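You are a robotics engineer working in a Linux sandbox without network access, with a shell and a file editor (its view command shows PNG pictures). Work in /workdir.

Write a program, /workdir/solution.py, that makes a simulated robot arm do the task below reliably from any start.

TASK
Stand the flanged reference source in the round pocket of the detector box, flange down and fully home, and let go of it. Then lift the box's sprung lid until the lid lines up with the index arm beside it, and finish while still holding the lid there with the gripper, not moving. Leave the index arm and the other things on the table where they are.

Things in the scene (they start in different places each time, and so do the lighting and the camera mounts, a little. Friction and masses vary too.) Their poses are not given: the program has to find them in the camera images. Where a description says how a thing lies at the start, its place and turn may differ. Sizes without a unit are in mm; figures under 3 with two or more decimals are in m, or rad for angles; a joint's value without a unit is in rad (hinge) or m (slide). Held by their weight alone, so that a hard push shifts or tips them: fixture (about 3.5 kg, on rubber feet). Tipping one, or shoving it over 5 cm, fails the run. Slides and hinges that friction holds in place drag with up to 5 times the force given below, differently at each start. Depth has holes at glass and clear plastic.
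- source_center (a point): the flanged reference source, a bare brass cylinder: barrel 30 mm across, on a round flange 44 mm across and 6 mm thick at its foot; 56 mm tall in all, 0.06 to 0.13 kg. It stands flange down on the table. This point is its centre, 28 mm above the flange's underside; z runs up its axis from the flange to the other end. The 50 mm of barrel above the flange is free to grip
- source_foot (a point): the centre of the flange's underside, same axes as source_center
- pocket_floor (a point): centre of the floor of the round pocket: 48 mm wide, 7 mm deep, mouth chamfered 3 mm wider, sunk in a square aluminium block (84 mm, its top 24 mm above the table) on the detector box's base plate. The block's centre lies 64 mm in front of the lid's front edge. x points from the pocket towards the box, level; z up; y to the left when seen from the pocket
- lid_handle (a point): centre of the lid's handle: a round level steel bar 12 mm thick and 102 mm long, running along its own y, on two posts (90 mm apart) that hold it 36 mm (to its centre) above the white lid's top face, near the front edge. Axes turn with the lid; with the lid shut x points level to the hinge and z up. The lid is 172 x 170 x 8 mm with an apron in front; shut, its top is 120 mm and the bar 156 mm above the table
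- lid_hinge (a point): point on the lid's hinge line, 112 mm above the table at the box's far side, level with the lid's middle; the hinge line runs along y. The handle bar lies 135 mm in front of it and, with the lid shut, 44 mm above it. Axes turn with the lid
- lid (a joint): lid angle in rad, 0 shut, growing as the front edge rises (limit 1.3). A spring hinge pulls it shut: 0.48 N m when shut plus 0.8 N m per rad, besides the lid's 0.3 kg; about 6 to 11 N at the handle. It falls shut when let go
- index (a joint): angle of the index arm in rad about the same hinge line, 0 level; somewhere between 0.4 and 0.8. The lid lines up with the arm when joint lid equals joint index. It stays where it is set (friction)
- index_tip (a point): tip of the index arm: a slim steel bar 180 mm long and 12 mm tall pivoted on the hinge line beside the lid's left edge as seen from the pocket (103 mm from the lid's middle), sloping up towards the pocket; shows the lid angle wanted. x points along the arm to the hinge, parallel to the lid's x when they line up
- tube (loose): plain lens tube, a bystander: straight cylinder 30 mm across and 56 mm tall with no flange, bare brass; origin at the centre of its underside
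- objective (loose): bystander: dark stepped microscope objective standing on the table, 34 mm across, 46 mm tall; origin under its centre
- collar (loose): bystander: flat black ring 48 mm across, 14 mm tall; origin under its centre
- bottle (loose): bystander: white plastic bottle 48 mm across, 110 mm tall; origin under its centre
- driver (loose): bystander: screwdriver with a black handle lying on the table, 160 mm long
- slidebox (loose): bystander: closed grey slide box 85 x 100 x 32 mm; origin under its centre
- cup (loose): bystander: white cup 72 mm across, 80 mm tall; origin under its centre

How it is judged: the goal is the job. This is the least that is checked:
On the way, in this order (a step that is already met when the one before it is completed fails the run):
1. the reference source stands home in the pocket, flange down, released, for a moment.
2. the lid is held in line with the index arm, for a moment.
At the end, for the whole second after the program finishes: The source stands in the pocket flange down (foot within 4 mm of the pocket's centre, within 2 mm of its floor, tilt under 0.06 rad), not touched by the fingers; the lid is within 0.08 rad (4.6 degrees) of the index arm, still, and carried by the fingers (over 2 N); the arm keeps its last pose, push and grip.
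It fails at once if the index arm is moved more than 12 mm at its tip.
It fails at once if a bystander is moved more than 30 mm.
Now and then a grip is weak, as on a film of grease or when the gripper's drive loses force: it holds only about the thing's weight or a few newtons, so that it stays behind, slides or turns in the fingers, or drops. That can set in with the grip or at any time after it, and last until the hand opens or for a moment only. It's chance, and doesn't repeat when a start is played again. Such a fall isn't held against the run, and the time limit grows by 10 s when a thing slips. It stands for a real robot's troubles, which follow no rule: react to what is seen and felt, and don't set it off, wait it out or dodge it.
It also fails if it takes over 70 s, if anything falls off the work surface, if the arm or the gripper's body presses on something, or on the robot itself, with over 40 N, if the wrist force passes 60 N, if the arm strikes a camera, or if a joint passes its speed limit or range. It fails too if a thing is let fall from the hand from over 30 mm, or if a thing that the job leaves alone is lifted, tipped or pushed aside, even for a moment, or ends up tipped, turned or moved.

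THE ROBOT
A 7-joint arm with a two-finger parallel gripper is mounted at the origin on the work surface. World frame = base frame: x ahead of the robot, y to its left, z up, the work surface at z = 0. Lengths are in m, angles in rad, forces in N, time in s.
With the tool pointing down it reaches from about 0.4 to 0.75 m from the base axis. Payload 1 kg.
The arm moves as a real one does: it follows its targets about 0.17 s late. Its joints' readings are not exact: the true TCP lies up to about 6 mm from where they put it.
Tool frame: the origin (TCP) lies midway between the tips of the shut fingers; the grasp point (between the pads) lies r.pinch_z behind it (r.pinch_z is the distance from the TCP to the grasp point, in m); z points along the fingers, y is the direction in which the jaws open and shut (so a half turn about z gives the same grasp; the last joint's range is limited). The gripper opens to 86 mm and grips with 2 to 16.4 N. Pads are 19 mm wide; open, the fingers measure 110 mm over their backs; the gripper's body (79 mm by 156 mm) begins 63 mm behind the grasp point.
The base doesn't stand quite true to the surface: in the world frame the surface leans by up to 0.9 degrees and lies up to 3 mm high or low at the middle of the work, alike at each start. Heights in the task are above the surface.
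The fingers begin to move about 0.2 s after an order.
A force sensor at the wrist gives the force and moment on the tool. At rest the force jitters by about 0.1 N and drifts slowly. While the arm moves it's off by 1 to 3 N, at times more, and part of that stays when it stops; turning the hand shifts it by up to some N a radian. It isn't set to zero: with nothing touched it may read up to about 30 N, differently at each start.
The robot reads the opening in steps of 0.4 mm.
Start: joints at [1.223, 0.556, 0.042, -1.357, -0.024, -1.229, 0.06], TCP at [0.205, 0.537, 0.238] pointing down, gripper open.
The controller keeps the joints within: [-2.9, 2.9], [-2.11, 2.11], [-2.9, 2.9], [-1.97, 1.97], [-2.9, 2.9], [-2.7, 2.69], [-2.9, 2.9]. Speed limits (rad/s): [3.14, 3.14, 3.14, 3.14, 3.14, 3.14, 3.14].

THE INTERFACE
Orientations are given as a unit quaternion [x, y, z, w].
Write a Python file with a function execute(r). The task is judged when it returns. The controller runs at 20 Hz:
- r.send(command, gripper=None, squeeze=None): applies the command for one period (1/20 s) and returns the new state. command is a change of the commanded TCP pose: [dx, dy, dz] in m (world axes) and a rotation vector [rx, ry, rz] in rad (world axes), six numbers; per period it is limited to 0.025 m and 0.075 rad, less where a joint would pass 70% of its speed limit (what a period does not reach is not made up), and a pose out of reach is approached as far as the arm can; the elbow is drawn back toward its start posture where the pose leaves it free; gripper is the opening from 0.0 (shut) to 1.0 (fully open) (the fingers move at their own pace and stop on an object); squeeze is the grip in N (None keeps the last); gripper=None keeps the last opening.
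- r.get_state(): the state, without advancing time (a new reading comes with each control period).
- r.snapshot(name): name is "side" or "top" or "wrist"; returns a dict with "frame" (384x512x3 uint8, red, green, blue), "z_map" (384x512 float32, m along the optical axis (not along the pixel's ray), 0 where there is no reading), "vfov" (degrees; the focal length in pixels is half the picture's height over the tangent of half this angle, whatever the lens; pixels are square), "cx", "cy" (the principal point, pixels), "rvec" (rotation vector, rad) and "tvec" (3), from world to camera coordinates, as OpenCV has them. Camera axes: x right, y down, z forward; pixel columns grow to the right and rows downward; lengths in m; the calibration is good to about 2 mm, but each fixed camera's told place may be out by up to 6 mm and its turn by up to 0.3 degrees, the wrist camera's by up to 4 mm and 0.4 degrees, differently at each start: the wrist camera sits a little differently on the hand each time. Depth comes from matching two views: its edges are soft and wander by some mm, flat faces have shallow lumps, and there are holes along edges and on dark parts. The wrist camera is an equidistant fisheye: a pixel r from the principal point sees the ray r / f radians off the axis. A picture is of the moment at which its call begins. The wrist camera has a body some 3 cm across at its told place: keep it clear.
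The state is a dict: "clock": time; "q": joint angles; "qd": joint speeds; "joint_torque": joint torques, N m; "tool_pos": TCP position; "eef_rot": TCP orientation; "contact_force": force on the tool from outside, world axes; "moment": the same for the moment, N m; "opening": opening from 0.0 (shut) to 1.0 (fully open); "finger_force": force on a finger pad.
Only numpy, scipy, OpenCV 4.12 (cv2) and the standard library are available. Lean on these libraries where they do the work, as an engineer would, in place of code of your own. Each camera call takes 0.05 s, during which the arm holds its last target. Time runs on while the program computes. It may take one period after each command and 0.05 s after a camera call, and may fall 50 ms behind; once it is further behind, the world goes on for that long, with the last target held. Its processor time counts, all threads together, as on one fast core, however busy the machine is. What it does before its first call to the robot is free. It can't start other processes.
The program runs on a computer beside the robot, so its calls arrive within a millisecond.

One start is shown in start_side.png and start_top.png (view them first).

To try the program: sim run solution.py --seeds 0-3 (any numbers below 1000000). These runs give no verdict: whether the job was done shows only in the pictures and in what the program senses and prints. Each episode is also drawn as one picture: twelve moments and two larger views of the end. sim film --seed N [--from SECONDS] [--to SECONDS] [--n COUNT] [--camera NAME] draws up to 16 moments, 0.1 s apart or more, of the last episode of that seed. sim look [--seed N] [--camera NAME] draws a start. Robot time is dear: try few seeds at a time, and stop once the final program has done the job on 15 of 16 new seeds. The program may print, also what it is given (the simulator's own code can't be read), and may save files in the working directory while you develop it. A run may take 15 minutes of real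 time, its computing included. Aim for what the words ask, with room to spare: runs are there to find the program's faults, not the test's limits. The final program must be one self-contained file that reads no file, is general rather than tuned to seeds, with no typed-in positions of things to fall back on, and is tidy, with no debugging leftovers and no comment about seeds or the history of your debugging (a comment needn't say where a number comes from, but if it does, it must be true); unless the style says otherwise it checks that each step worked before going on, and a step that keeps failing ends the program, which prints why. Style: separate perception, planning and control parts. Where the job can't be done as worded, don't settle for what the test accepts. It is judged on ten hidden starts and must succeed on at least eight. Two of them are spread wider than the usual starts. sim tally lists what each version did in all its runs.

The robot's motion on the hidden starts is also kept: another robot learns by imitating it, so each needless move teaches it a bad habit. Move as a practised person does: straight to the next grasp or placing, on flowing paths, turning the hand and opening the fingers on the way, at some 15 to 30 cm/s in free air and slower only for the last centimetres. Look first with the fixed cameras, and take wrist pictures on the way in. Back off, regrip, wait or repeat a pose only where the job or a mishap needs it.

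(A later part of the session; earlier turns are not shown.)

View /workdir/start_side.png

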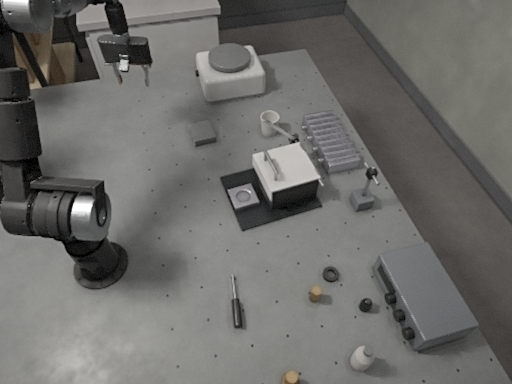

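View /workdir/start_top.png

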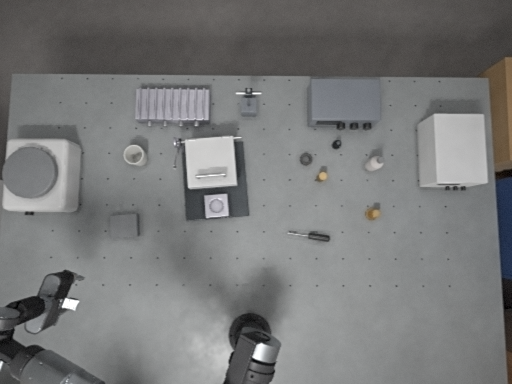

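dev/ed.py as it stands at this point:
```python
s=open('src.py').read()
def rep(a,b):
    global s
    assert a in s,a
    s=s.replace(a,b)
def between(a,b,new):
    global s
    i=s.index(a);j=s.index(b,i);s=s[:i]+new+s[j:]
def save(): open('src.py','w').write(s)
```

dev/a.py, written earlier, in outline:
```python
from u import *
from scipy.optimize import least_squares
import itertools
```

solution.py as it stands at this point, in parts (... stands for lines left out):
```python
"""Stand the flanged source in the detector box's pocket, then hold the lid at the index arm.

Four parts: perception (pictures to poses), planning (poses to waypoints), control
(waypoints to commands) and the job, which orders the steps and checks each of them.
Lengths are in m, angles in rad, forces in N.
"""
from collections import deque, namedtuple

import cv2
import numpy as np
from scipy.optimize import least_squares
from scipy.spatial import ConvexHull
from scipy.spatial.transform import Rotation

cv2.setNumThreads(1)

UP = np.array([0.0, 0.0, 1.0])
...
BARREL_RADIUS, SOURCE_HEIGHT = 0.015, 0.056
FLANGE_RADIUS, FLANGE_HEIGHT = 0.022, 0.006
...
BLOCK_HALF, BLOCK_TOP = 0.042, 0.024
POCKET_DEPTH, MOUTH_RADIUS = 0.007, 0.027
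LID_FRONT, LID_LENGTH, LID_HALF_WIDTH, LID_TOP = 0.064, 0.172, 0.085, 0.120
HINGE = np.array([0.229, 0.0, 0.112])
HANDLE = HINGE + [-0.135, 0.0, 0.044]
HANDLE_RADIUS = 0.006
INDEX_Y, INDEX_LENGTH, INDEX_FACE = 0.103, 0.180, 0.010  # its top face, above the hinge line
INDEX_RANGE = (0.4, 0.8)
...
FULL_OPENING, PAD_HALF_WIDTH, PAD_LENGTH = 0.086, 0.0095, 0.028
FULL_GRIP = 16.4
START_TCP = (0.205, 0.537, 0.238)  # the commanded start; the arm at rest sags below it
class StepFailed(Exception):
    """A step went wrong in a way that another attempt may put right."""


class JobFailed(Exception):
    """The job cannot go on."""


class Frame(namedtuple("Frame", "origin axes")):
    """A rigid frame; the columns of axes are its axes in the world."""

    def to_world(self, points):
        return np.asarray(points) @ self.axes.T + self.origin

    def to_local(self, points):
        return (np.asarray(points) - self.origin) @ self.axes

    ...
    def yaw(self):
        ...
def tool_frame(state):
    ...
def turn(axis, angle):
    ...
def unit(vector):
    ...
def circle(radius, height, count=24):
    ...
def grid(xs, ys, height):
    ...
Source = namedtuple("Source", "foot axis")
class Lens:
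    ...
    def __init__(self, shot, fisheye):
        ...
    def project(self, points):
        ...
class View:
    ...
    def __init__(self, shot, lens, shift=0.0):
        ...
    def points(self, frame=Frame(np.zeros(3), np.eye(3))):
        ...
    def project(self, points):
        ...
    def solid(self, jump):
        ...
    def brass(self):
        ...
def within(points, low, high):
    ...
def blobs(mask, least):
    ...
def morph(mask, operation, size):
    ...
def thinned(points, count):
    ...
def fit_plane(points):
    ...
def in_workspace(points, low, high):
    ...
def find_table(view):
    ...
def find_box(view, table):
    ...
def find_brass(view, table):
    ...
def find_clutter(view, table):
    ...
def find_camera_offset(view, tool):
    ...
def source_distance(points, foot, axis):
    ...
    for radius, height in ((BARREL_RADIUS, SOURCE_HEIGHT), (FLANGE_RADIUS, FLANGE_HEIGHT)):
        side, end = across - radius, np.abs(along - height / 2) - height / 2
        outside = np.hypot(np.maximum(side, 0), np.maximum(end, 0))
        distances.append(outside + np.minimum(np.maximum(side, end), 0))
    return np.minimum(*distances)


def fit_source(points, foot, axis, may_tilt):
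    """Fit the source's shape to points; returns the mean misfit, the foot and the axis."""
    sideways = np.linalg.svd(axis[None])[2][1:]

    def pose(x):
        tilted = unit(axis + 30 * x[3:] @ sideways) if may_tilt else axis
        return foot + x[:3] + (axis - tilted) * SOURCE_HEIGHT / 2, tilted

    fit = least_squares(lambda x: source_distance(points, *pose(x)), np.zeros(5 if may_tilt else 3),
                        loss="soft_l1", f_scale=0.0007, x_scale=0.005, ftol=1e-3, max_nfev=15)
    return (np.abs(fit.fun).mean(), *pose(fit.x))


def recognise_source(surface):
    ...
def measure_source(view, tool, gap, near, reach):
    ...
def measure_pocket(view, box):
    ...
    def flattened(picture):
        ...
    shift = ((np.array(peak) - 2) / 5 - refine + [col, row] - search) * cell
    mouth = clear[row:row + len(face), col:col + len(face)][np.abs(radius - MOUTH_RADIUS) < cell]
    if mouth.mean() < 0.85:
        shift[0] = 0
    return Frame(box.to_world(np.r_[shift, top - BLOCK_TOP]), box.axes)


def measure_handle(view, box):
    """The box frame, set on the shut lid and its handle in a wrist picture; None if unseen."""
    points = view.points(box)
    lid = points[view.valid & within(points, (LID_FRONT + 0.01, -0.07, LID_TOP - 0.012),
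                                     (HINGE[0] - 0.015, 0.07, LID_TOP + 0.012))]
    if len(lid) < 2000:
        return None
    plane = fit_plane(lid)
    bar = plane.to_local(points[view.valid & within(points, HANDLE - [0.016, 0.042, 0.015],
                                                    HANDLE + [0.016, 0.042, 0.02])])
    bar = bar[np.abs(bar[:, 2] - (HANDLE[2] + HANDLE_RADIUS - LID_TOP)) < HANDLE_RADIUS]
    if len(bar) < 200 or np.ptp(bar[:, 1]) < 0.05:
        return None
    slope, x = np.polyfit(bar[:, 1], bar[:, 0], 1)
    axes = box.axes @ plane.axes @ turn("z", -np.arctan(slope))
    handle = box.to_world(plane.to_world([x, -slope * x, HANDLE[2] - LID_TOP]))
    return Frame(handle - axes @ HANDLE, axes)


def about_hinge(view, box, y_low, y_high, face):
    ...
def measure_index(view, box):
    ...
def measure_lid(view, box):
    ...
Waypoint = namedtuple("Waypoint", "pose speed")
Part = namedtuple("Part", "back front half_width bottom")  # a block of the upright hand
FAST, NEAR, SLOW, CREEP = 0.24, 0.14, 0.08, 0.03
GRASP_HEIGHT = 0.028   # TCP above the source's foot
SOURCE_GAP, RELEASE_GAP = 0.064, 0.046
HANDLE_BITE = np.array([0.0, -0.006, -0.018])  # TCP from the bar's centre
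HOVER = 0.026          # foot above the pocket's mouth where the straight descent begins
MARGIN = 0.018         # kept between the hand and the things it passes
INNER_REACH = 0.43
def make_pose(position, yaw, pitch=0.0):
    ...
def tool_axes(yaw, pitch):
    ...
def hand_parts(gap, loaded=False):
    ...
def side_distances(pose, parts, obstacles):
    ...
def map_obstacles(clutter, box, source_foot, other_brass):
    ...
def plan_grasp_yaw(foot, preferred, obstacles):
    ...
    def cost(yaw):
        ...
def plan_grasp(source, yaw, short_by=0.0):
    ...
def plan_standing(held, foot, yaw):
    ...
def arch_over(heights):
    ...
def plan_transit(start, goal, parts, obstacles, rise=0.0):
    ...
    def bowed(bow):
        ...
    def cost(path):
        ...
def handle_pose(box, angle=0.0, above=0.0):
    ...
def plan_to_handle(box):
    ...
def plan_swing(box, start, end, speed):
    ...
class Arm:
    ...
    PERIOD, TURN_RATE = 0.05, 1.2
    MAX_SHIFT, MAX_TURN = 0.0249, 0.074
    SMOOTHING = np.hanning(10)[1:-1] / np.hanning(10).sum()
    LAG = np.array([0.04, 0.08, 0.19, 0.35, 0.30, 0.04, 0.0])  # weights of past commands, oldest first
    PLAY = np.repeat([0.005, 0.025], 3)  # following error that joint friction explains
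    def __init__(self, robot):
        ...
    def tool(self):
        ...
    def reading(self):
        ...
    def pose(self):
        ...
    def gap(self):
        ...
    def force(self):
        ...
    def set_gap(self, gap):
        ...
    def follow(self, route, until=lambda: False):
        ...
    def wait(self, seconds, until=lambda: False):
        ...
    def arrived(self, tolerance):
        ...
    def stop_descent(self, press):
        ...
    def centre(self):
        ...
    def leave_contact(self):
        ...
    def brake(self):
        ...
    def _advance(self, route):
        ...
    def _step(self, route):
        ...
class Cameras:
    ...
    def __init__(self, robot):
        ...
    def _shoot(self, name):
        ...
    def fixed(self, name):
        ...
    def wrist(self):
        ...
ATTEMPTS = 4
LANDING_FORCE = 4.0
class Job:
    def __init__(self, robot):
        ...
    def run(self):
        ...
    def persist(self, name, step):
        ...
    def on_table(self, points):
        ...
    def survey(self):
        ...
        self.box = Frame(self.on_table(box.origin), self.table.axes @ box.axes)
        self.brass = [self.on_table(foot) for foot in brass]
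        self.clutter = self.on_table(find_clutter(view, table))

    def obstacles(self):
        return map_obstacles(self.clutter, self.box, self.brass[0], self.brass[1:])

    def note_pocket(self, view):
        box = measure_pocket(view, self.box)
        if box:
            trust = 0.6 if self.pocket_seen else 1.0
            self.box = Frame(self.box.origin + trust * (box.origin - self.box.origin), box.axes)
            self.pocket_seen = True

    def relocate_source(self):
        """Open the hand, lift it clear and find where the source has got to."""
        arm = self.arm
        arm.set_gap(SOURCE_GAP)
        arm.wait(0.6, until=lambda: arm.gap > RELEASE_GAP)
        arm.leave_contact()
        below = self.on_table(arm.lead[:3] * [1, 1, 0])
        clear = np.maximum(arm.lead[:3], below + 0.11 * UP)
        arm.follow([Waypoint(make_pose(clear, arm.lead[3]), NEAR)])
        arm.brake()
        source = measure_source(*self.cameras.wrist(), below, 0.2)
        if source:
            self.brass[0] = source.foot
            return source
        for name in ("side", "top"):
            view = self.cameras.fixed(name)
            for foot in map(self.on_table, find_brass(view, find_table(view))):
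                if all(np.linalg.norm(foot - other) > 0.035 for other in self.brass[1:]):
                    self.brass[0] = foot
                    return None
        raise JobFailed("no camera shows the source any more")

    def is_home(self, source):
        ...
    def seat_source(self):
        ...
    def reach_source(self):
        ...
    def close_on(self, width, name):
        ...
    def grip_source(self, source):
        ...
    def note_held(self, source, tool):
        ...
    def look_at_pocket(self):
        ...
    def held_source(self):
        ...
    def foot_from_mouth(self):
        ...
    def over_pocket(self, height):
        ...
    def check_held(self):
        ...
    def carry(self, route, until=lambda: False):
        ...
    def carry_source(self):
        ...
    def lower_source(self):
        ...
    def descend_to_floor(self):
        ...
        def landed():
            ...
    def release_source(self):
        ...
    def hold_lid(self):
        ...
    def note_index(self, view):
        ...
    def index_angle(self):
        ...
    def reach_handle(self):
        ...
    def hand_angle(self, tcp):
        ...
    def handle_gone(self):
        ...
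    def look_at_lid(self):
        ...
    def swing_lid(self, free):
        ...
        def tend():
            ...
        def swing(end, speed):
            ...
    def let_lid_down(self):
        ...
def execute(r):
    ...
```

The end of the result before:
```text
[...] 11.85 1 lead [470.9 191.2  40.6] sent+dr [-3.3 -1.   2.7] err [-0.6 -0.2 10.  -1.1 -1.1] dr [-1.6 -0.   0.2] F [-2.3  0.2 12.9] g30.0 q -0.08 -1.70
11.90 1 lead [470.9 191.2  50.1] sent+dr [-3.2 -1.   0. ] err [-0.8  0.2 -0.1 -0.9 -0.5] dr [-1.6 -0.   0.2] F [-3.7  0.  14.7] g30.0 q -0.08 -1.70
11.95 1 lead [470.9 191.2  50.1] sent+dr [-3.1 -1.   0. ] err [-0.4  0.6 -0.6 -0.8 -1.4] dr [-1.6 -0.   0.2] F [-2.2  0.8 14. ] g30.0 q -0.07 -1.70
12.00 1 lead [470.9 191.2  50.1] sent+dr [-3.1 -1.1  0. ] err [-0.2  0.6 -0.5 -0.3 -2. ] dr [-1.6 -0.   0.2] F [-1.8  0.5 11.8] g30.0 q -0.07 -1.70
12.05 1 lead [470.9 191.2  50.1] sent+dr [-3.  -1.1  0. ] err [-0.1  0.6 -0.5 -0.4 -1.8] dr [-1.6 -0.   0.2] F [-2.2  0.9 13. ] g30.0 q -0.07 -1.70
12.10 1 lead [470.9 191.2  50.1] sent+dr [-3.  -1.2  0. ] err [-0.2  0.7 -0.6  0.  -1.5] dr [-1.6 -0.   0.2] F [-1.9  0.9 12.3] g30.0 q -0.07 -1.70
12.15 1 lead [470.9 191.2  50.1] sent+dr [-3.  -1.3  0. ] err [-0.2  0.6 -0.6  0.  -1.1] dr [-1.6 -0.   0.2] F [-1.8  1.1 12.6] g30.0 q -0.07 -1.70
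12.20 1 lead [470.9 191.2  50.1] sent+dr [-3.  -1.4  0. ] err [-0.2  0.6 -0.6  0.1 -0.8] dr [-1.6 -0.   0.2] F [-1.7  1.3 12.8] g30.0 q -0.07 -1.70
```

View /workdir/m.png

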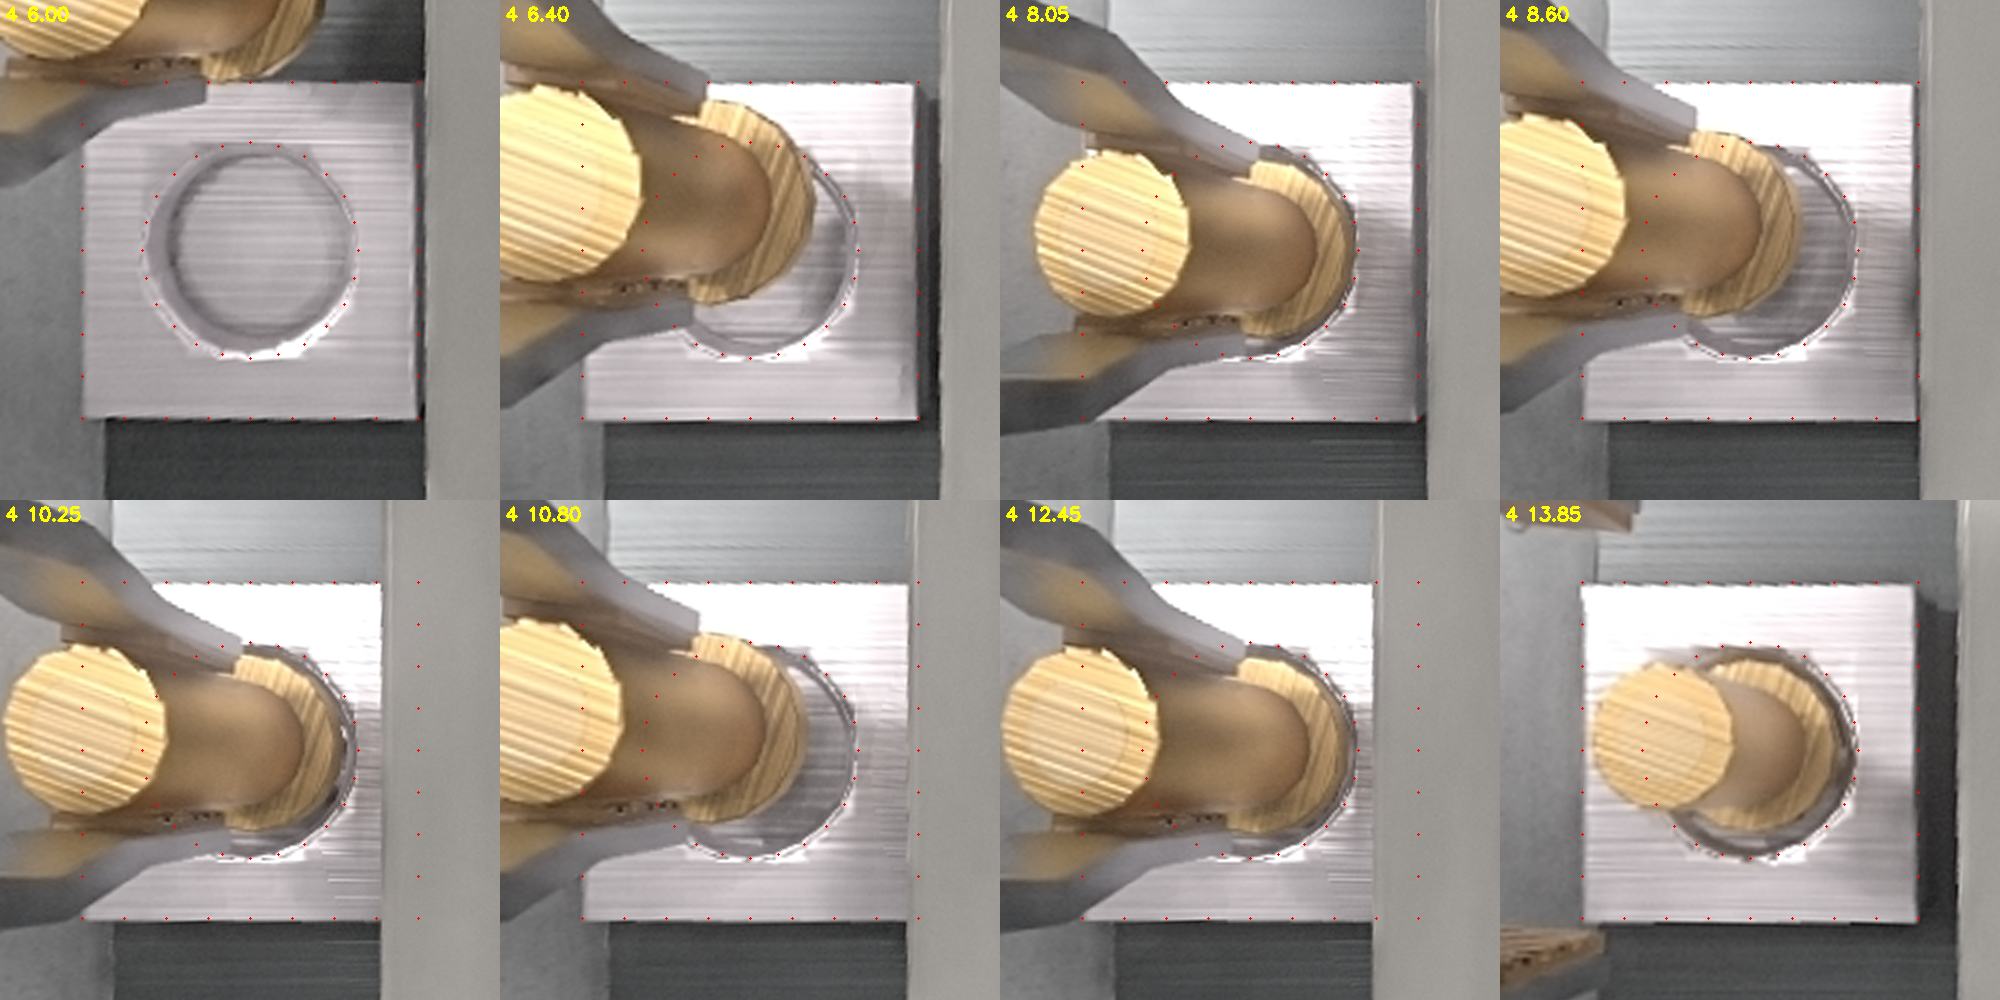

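```bash
cd /workdir/dev; python3 - <<'E'
from ed import *
between("def fit_source","def measure_handle",'''def outline_distance(eye, rays, foot, axis):
    """How far rays from the eye pass outside the source's outline."""
    heights = np.r_[0, FLANGE_HEIGHT, np.linspace(FLANGE_HEIGHT, SOURCE_HEIGHT, 8)]
    radii = np.r_[FLANGE_RADIUS, FLANGE_RADIUS, np.full(8, BARREL_RADIUS)]
    centres = foot - eye + np.outer(heights, axis)
    hits = (rays / (rays @ axis)[:, None])[:, None] * (centres @ axis)[:, None]
    return (np.linalg.norm(hits - centres, axis=2) - radii).min(axis=1)


def fit_source(misfits, source, may_tilt):
    """The source pose with the least misfits(foot, axis), and their mean size."""
    sideways = np.linalg.svd(source.axis[None])[2][1:]

    def pose(x):
        axis = unit(source.axis + 30 * x[3:] @ sideways) if may_tilt else source.axis
        return Source(source.foot + x[:3] + (source.axis - axis) * SOURCE_HEIGHT / 2, axis)

    fit = least_squares(lambda x: misfits(*pose(x)), np.zeros(5 if may_tilt else 3),
                        loss="soft_l1", f_scale=0.0007, x_scale=0.005, ftol=1e-3, max_nfev=15)
    return pose(fit.x), np.abs(fit.fun).mean()


def recognise_source(surface):
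    """The source's pose, if these brass points have its shape, flange included."""
    misfits = partial(source_distance, surface)
    foot = np.r_[surface[:, :2].mean(axis=0), np.percentile(surface[:, 2], 95) - SOURCE_HEIGHT]
    upright, _ = fit_source(misfits, Source(foot, UP), False)
    fits = [fit_source(misfits, upright, True)]
    if fits[0][1] > 0.0012:
        centre = surface.mean(axis=0) - 0.01 * UP
        fits += [fit_source(misfits, Source(centre - axis * SOURCE_HEIGHT / 2, axis), True)
                 for axis in circle(1, 0, 6)]
    source, misfit = min(fits, key=lambda fit: fit[1])
    along = (surface - source.foot) @ source.axis
    across = np.linalg.norm(np.cross(surface - source.foot, source.axis), axis=1)
    on_flange = (across > BARREL_RADIUS + 0.003) & (along < 2 * FLANGE_HEIGHT)
    DBG('src',len(surface),round(misfit,5),*source,round(on_flange.mean(),2))
    return source if misfit < 0.002 and on_flange.mean() > 0.05 else None


def sharpen_source(view, source, piece, surface, fingers):
    """Refit a standing source to its outline in colour, which depth places too loosely."""
    saturation = cv2.cvtColor(view.colour, cv2.COLOR_RGB2HSV)[..., 1]
    around = morph(piece, cv2.MORPH_DILATE, 11)
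    level = (np.median(saturation[piece]) + np.percentile(saturation[around & ~piece], 25)) / 2
    shape = (around & (saturation > level) | piece).astype(np.uint8)
    outline = max(cv2.findContours(shape, cv2.RETR_EXTERNAL, cv2.CHAIN_APPROX_NONE)[0], key=len)
    cols, rows = outline[:, 0].T
    rays = view.lens.rays[rows, cols][~fingers[rows, cols]] @ view.camera.axes.T
    rays = thinned(rays[np.abs(outline_distance(view.camera.origin, rays, *source)) < 0.003], 60)
    if len(rays) < 30:
        return source

    def misfits(foot, axis):
        return np.r_[outline_distance(view.camera.origin, rays, foot, axis),
                     0.15 * source_distance(surface, foot, axis)]

    DBG('src sharp',len(rays),*fit_source(misfits, source, True))
    return fit_source(misfits, source, True)[0]


def measure_source(view, tool, gap, near, reach):
    """The source within reach of a point, from a wrist picture; None if unseen."""
    fingers = np.zeros(view.valid.shape, np.uint8)
    for side in (1, -1):
        xs, ys = np.array([-1, 1]) * (PAD_HALF_WIDTH + 0.002), side * (gap / 2 + np.array([-0.0025, 0.012]))
        corners = view.project(tool.to_world(np.r_[grid(xs, ys, 0.004), grid(xs, ys, -PAD_LENGTH - 0.008)]))
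        cv2.fillConvexPoly(fingers, cv2.convexHull(corners).round().astype(np.int32), 1)
    fingers = fingers > 0
    points = view.points()
    brass = view.brass() & view.valid & ~fingers
    brass &= within(points, near - [reach, reach, 0.04], near + [reach, reach, 0.1])
    solid = brass & view.solid(0.008)
    for piece in blobs(morph(brass, cv2.MORPH_CLOSE, 7), 150):
        surface = thinned(points[piece & solid], 300)
        source = recognise_source(surface) if len(surface) > 100 else None
        if source:
            return sharpen_source(view, source, piece, surface, fingers) if source.axis[2] > 0.9 else source
    return None


class BlockImage:
    """A wrist picture resampled on the plane of the block's top, centred on the box frame."""

    CELL = 0.0005
    SPAN = np.arange(-140, 141) * CELL
    X, Y = np.meshgrid(SPAN, SPAN)

    def __init__(self, view, box):
        pixels = view.project(box.to_world(grid(self.SPAN, self.SPAN, BLOCK_TOP))).reshape(*self.X.shape, 2)

        def flattened(picture):
            return cv2.remap(picture.astype(np.float32), pixels, None, cv2.INTER_LINEAR)

        height = view.points(box)[..., 2] - BLOCK_TOP
        before = view.valid & (height > 0.006) | view.brass()
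        before |= ~view.valid & morph(before, cv2.MORPH_DILATE, 7)
        self.clear = flattened(~morph(before, cv2.MORPH_DILATE, 7)) > 0.99
        self.valid = self.clear & (flattened(view.valid) > 0.99)
        self.height = flattened(height)
        grey = flattened(cv2.cvtColor(view.colour, cv2.COLOR_RGB2GRAY))
        self.slopes = cv2.Scharr(grey, -1, 1, 0), cv2.Scharr(grey, -1, 0, 1)

    def rough_shift(self):
        """Where depth puts the block's top face, to a millimetre or two; None if nowhere."""
        search = 40
        inset = np.minimum(BLOCK_HALF - np.maximum(np.abs(self.X), np.abs(self.Y)),
                           np.hypot(self.X, self.Y) - MOUTH_RADIUS)[search:-search, search:-search]
        face = np.sign(inset) * (np.abs(inset) < 0.007)
        seen = np.clip(self.height / POCKET_DEPTH + 0.6, -0.5, 0.5) * self.valid
        match = cv2.matchTemplate(seen.astype(np.float32), face.astype(np.float32), cv2.TM_CCORR_NORMED)
        _, quality, _, corner = cv2.minMaxLoc(match)
        return (np.array(corner) - search) * self.CELL if quality > 0.3 else None

    def twist(self):
        """The angle by which the block's edges are turned from the frame's axes."""
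        on_edge = self.clear & (np.abs(np.maximum(np.abs(self.X), np.abs(self.Y)) - BLOCK_HALF) < 0.006)
        slope_x, slope_y = (cv2.GaussianBlur(slope, None, 2)[on_edge] for slope in self.slopes)
        slope = slope_x + 1j * slope_y
        return np.angle(np.sum(slope ** 4 / (np.abs(slope) ** 2 + 1))) / 4

    def fine_shift(self, axis):
        """Where the block's edges across an axis put it; 0 if they do not show clearly."""
        slope, clear = (self.slopes[0], self.clear) if axis == 0 else (self.slopes[1].T, self.clear.T)
        offsets = np.arange(-8, 9)
        along = np.abs(self.SPAN) < BLOCK_HALF - 0.003
        strength, count = 0, 0
        for side in (-1, 1):
            band = np.ix_(along, np.argmin(np.abs(self.SPAN - side * BLOCK_HALF)) + offsets)
            lines = clear[band].all(axis=1)
            profile = np.abs(slope[band][lines].sum(axis=0))
            if profile.max() > 50 * lines.sum():
                strength, count = strength + profile / profile.max() * lines.sum(), count + lines.sum()
        if count < 20:
            return 0.0
        strength = gaussian_filter1d(strength, 1.2)
        DBG('edge',axis,count,(strength/count*9).round().astype(int))
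        if abs(offsets[np.argmax(strength)]) > 6:
            return 0.0
        return np.average(offsets, weights=np.maximum(strength - 0.75 * strength.max(), 0)) * self.CELL


def level_on_block(view, box):
    """The box frame at the height where a wrist picture shows the block; None if unseen."""
    points = view.points(box)
    inner = BLOCK_HALF - 0.004
    heights = points[view.valid & ~view.brass() & within(points, (-inner, -inner, 0.004), (inner, inner, 0.04)), 2]
    if len(heights) < 600:
        return None
    top = np.median(heights[np.abs(heights - np.percentile(heights, 70, method="nearest")) < 0.002])
    return box.moved([0, 0, top - BLOCK_TOP])


def find_pocket(view, box):
    """A rough box frame, set on the block in a wrist picture; None if unseen."""
    box = level_on_block(view, box)
    shift = BlockImage(view, box).rough_shift() if box else None
    if shift is None:
        return None
    box = box.moved(np.r_[shift, 0])
    return measure_pocket(view, box.moved(np.zeros(3), BlockImage(view, box).twist()))


def measure_pocket(view, box):
    """A box frame that is within 3 mm, refined by what a wrist picture shows of the block."""
    box = level_on_block(view, box) or box
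    image = BlockImage(view, box)
    box = box.moved([image.fine_shift(0), image.fine_shift(1), 0])
    DBG('pocket',box.origin,round(box.yaw,3))
    return box


''')
rep('''    @property
    def yaw''','''    def moved(self, shift, twist=0.0):
        return Frame(self.to_world(shift), self.axes @ turn("z", twist))

    @property
    def yaw''')
rep("namedtuple\n\n","namedtuple\nfrom functools import partial\n\n")
rep("from scipy.optimize","from scipy.ndimage import gaussian_filter1d\nfrom scipy.optimize")
between("    def note_pocket","    def relocate",'''    def note_pocket(self, view):
        box = (measure_pocket if self.pocket_seen else find_pocket)(view, self.box)
        if box:
            self.box, self.pocket_seen = box, True

''')
save()
E
cat > t4.py <<'E'
import pickle,sys,time
exec(open('src.py').read());np.set_printoptions(precision=4,suppress=True,linewidth=200,legacy='1.25')
def DBG(*a,img=None): print('   ',*a)
for n in sys.argv[1:]:
  d=pickle.load(open(f'r{n}.pkl','rb'));P=d['pics'];lens=Lens(P[1][2],True);v=View(P[1][2],lens);off=find_camera_offset(v,tool_frame(P[1][1]));tb=find_table(v)
  T=View(P[0][2],Lens(P[0][2],False));box=find_box(T,find_table(T));box=Frame(box.origin,tb.axes@box.axes)
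  for j in (2,5,6,7,8,9):
    _,st,s=P[j];tool=tool_frame(st);v=View(s,lens,tool.axes@off);print(n,st['clock']);t=time.process_time()
    box=(find_pocket if j==2 else measure_pocket)(v,box);t1=time.process_time()
    if j>2: x=measure_source(v,tool,st['opening']*.086,tool.to_world([0,0,.03]),.045);print('    held',tool.to_local(x.foot),x.axis@tool.axes)
    print('    time %.3f %.3f'%(t1-t,time.process_time()-t1))
  L={round(l[0]['clock'],2):l[0] for l in d['log']}
  for a,b in {'4':[(7.3,7.4),(7.3,7.45),(9.5,9.65),(11.7,11.85)],'3':[(7.3,7.6)],'5':[(8.1,8.3)]}.get(n,[]):
    print('FM',L[b]['contact_force']-L[a]['contact_force'],L[b]['moment']-L[a]['moment'])
  s=d['log'][-1][0];s0=[l[0] for l in d['log'] if l[0]['opening']>.25][-1];print('lid FM',s['contact_force']-s0['contact_force'],s['moment']-s0['moment'])
E
OPENBLAS_NUM_THREADS=1 python3 t4.py 3 4 5
```

```text
3 2.65
    edge 0 310 [0 0 1 1 1 1 2 4 5 6 5 4 3 2 1 0 0]
    edge 1 310 [0 0 0 1 1 1 3 5 7 6 4 2 1 1 0 0 0]
    pocket [0.4579 0.0358 0.0059] 0.044
    time 0.020 0.000
3 5.65
    edge 0 155 [0 0 0 1 2 4 6 6 6 5 5 4 3 1 0 0 0]
    edge 1 295 [0 0 1 2 3 6 7 6 3 2 1 1 1 0 0 0 0]
    pocket [0.4575 0.0348 0.0057] 0.044
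    src 309 0.00039 [ 0.4723 -0.1     0.0519] [-0.0104  0.0121  0.9999] 0.15
    src sharp 72 Source(foot=array([ 0.4717, -0.0993,  0.0516]), axis=array([ 0.0396, -0.0027,  0.9992])) 0.0001506743703269794
    held [-0.0008 -0.0002  0.0293] [ 0.04    0.0021 -0.9992]
    time 0.006 0.015
3 5.95
    edge 0 107 [1 1 0 0 0 1 3 5 6 6 6 6 5 3 2 0 0]
    edge 1 205 [0 0 0 0 0 1 2 4 6 6 5 3 1 1 1 1 1]
    pocket [0.4585 0.0351 0.0058] 0.044
    src 334 0.00046 [ 0.4664 -0.0315  0.0552] [-0.015   0.0138  0.9998] 0.15
    src sharp 73 Source(foot=array([ 0.4667, -0.031 ,  0.0545]), axis=array([0.0125, 0.0013, 0.9999])) 0.00018370011571014963
    held [0.0002 0.     0.0297] [ 0.0129 -0.003  -0.9999]
    time 0.006 0.015
3 6.35
    edge 1 243 [0 0 0 0 1 1 1 3 5 6 5 3 1 1 0 0 0]
    pocket [0.4584 0.0355 0.0059] 0.044
    src 303 0.00037 [0.4598 0.027  0.0572] [-0.0091  0.0105  0.9999] 0.16
    src sharp 71 Source(foot=array([0.4594, 0.0269, 0.0567]), axis=array([0.0353, 0.0083, 0.9993])) 0.00016223338561116904
    held [-0.0007  0.0004  0.0295] [ 0.0378 -0.009  -0.9992]
    time 0.006 0.014
3 7.6
    edge 1 245 [0 0 0 1 1 1 3 5 6 4 2 1 1 0 0 1 1]
    pocket [0.4584 0.0355 0.0058] 0.044
    src 323 0.00077 [0.458  0.0352 0.0225] [-0.0332  0.009   0.9994] 0.31
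    src sharp 61 Source(foot=array([0.4609, 0.0347, 0.0217]), axis=array([-0.0696,  0.0216,  0.9973])) 0.0002514972786506575
    held [0.0035 0.001  0.03  ] [-0.0678 -0.0226 -0.9974]
    time 0.006 0.016
3 8.2
    edge 1 178 [0 0 0 1 1 1 2 4 6 5 3 1 1 1 1 1 1]
    pocket [0.4584 0.0355 0.0059] 0.044
    src 303 0.00075 [0.4589 0.0356 0.0226] [-0.0373  0.0045  0.9993] 0.31
    src sharp 64 Source(foot=array([0.4612, 0.035 , 0.022 ]), axis=array([-0.0606,  0.0129,  0.9981])) 0.000278409380823395
    held [0.0069 0.0012 0.0313] [-0.0672 -0.0162 -0.9976]
    time 0.006 0.014
FM [-0.9732  0.3417  4.3311] [ 0.1222  0.1661 -0.0095]
lid FM [-4.3818 -0.7566 -7.1168] [-0.1703  0.8476  0.0243]
4 1.9
    edge 0 310 [0 1 1 2 2 4 5 7 7 6 4 2 1 1 1 0 0]
    edge 1 310 [0 0 0 1 1 2 3 6 7 6 4 2 1 0 0 0 0]
    pocket [ 0.4699  0.1936 -0.0003] -0.256
    time 0.019 0.000
4 5.7
    edge 0 155 [1 1 1 1 1 1 2 4 6 7 6 4 2 1 0 0 0]
    edge 1 285 [0 1 2 5 6 6 4 2 1 1 1 0 0 0 0 0 0]
    pocket [ 0.4699  0.1918 -0.0006] -0.256
    src 304 0.00041 [0.449  0.059  0.0489] [-0.0138  0.0089  0.9999] 0.14
    src sharp 73 Source(foot=array([0.4475, 0.0593, 0.049 ]), axis=array([0.0608, 0.0105, 0.9981])) 0.00017041812991600767
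    held [-0.0019  0.0003  0.0289] [ 0.0618 -0.0247 -0.9978]
    time 0.006 0.015
4 6.0
    edge 0 112 [0 0 0 0 1 1 2 5 7 7 6 4 2 1 0 0 0]
    edge 1 203 [0 0 0 0 0 1 2 3 6 6 5 2 1 0 0 0 1]
    pocket [ 0.4704  0.192  -0.0004] -0.256
    src 302 0.00038 [0.4594 0.1271 0.051 ] [-0.0081 -0.0042  1.    ] 0.14
    src sharp 70 Source(foot=array([0.4584, 0.1269, 0.0509]), axis=array([0.052 , 0.0132, 0.9986])) 0.00015252696425714128
    held [-0.0018  0.0004  0.0288] [ 0.0534 -0.0291 -0.9981]
    time 0.006 0.015
4 6.4
    edge 1 226 [0 0 0 0 0 0 1 3 5 6 5 3 1 1 0 0 1]
    pocket [ 0.4705  0.1926 -0.0004] -0.256
    src 306 0.00043 [0.4709 0.1811 0.0524] [-0.0186  0.0063  0.9998] 0.15
    src sharp 72 Source(foot=array([0.4695, 0.1813, 0.0524]), axis=array([0.0473, 0.0132, 0.9988])) 0.00016636619260899043
    held [-0.002   0.0005  0.0289] [ 0.0532 -0.0252 -0.9983]
    time 0.006 0.015
4 8.05
    edge 1 230 [0 0 1 1 1 1 2 4 6 4 2 1 0 0 0 0 0]
    pocket [ 0.4705  0.1926 -0.0005] -0.256
    src 325 0.00039 [0.4745 0.1911 0.0221] [-0.0827  0.0222  0.9963] 0.2
    src sharp 74 Source(foot=array([0.4737, 0.1911, 0.0219]), axis=array([-0.0398,  0.0252,  0.9989])) 0.00013312724992905938
    held [0.001  0.0005 0.0286] [-0.0303 -0.0166 -0.9994]
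    time 0.006 0.015
4 8.6
    edge 1 251 [0 0 0 0 0 1 3 5 6 5 2 1 0 0 0 0 0]
    pocket [ 0.4705  0.1925 -0.0006] -0.256
    src 305 0.00038 [0.4639 0.1877 0.0339] [0.0036 0.0245 0.9997] 0.16
    src sharp 71 Source(foot=array([0.4627, 0.1882, 0.0338]), axis=array([0.0563, 0.0061, 0.9984])) 0.00014790869849209973
    held [-0.0003  0.0002  0.0286] [ 0.0018 -0.0079 -1.    ]
    time 0.006 0.015
FM [-2.3134  0.3743  7.4139] [-0.0819  0.2261 -0.0246]
FM [-3.1196  0.6331 12.8484] [-0.064   0.321  -0.0393]
FM [-1.2754  0.2166 10.1809] [-0.0558  0.3849 -0.0221]
FM [-2.5645  0.5658 13.3276] [ 0.009   0.6005 -0.0399]
lid FM [-8.2527 -0.6714 -5.5873] [-0.1411  1.5321  0.0056]
5 2.6
    edge 0 310 [0 0 1 1 2 3 4 5 6 6 5 4 2 1 1 1 1]
    edge 1 310 [1 1 1 1 1 3 4 5 6 5 4 3 1 1 0 0 0]
    pocket [ 0.4246  0.0531 -0.0003] -0.14
    time 0.019 0.000
5 6.6
    edge 0 155 [0 0 0 1 1 1 2 4 6 7 5 3 1 0 0 0 0]
    edge 1 245 [0 0 0 0 0 1 2 4 6 6 4 2 1 1 1 1 1]
    pocket [ 0.425   0.0533 -0.0003] -0.14
    src 309 0.00042 [ 0.4291 -0.0813  0.0504] [-0.0063  0.0168  0.9998] 0.15
    src sharp 71 Source(foot=array([ 0.4287, -0.0807,  0.0502]), axis=array([ 0.0278, -0.0007,  0.9996])) 0.00012678047159099998
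    held [-0.0003 -0.0002  0.0264] [ 0.0268 -0.003  -0.9996]
    time 0.006 0.014
5 6.9
    edge 0 104 [0 0 1 1 1 2 3 6 7 6 3 1 1 0 0 0 0]
    edge 1 159 [0 0 0 0 0 1 2 5 6 6 4 2 1 1 1 1 1]
    pocket [0.425  0.0535 0.    ] -0.14
    src 314 0.0004 [ 0.43   -0.0129  0.051 ] [-0.0139  0.008   0.9999] 0.15
    src sharp 78 Source(foot=array([ 0.43  , -0.0125,  0.0505]), axis=array([ 0.0095, -0.0043,  0.9999])) 0.0001890138472430136
    held [ 0.0003 -0.0003  0.0267] [ 0.0105 -0.     -0.9999]
    time 0.006 0.014
5 7.3
    edge 1 234 [0 1 1 1 1 2 4 5 5 3 2 1 1 1 1 1 0]
    pocket [0.425  0.0532 0.0003] -0.14
    src 332 0.0004 [0.4266 0.0455 0.0492] [0.0016 0.0036 1.    ] 0.14
    src sharp 69 Source(foot=array([0.4258, 0.0458, 0.0491]), axis=array([ 0.0441, -0.0067,  0.999 ])) 0.0001339374550423215
    held [-0.0013 -0.      0.0289] [ 0.0483 -0.0005 -0.9988]
    time 0.006 0.015
5 8.9
    edge 1 230 [1 1 1 1 1 2 4 5 5 4 2 1 0 1 1 1 1]
    pocket [0.4249 0.053  0.0005] -0.14
    src 312 0.00053 [0.4256 0.0532 0.0177] [-0.0184  0.0077  0.9998] 0.28
    src sharp 73 Source(foot=array([0.4259, 0.0528, 0.0177]), axis=array([-0.0034,  0.0077,  1.    ])) 0.00021937954796161254
    held [0.0007 0.0004 0.0314] [ 0.0005 -0.008  -1.    ]
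    time 0.006 0.014
5 9.5
    edge 1 172 [0 1 1 1 1 2 3 4 5 4 3 2 1 1 1 1 1]
    pocket [0.425  0.053  0.0006] -0.14
    src 323 0.00054 [0.4248 0.0529 0.0176] [-0.0211  0.0137  0.9997] 0.31
    src sharp 79 Source(foot=array([0.4257, 0.0521, 0.0171]), axis=array([-0.0239,  0.0305,  0.9993])) 0.00023778059271101925
    held [ 0.0041 -0.0009  0.0323] [-0.0315 -0.0269 -0.9991]
    time 0.006 0.015
FM [-1.9707  1.1818  9.6703] [0.0734 0.168  0.0082]
lid FM [-5.8298  0.9823 -6.631 ] [0.1745 1.0782 0.0123]
```

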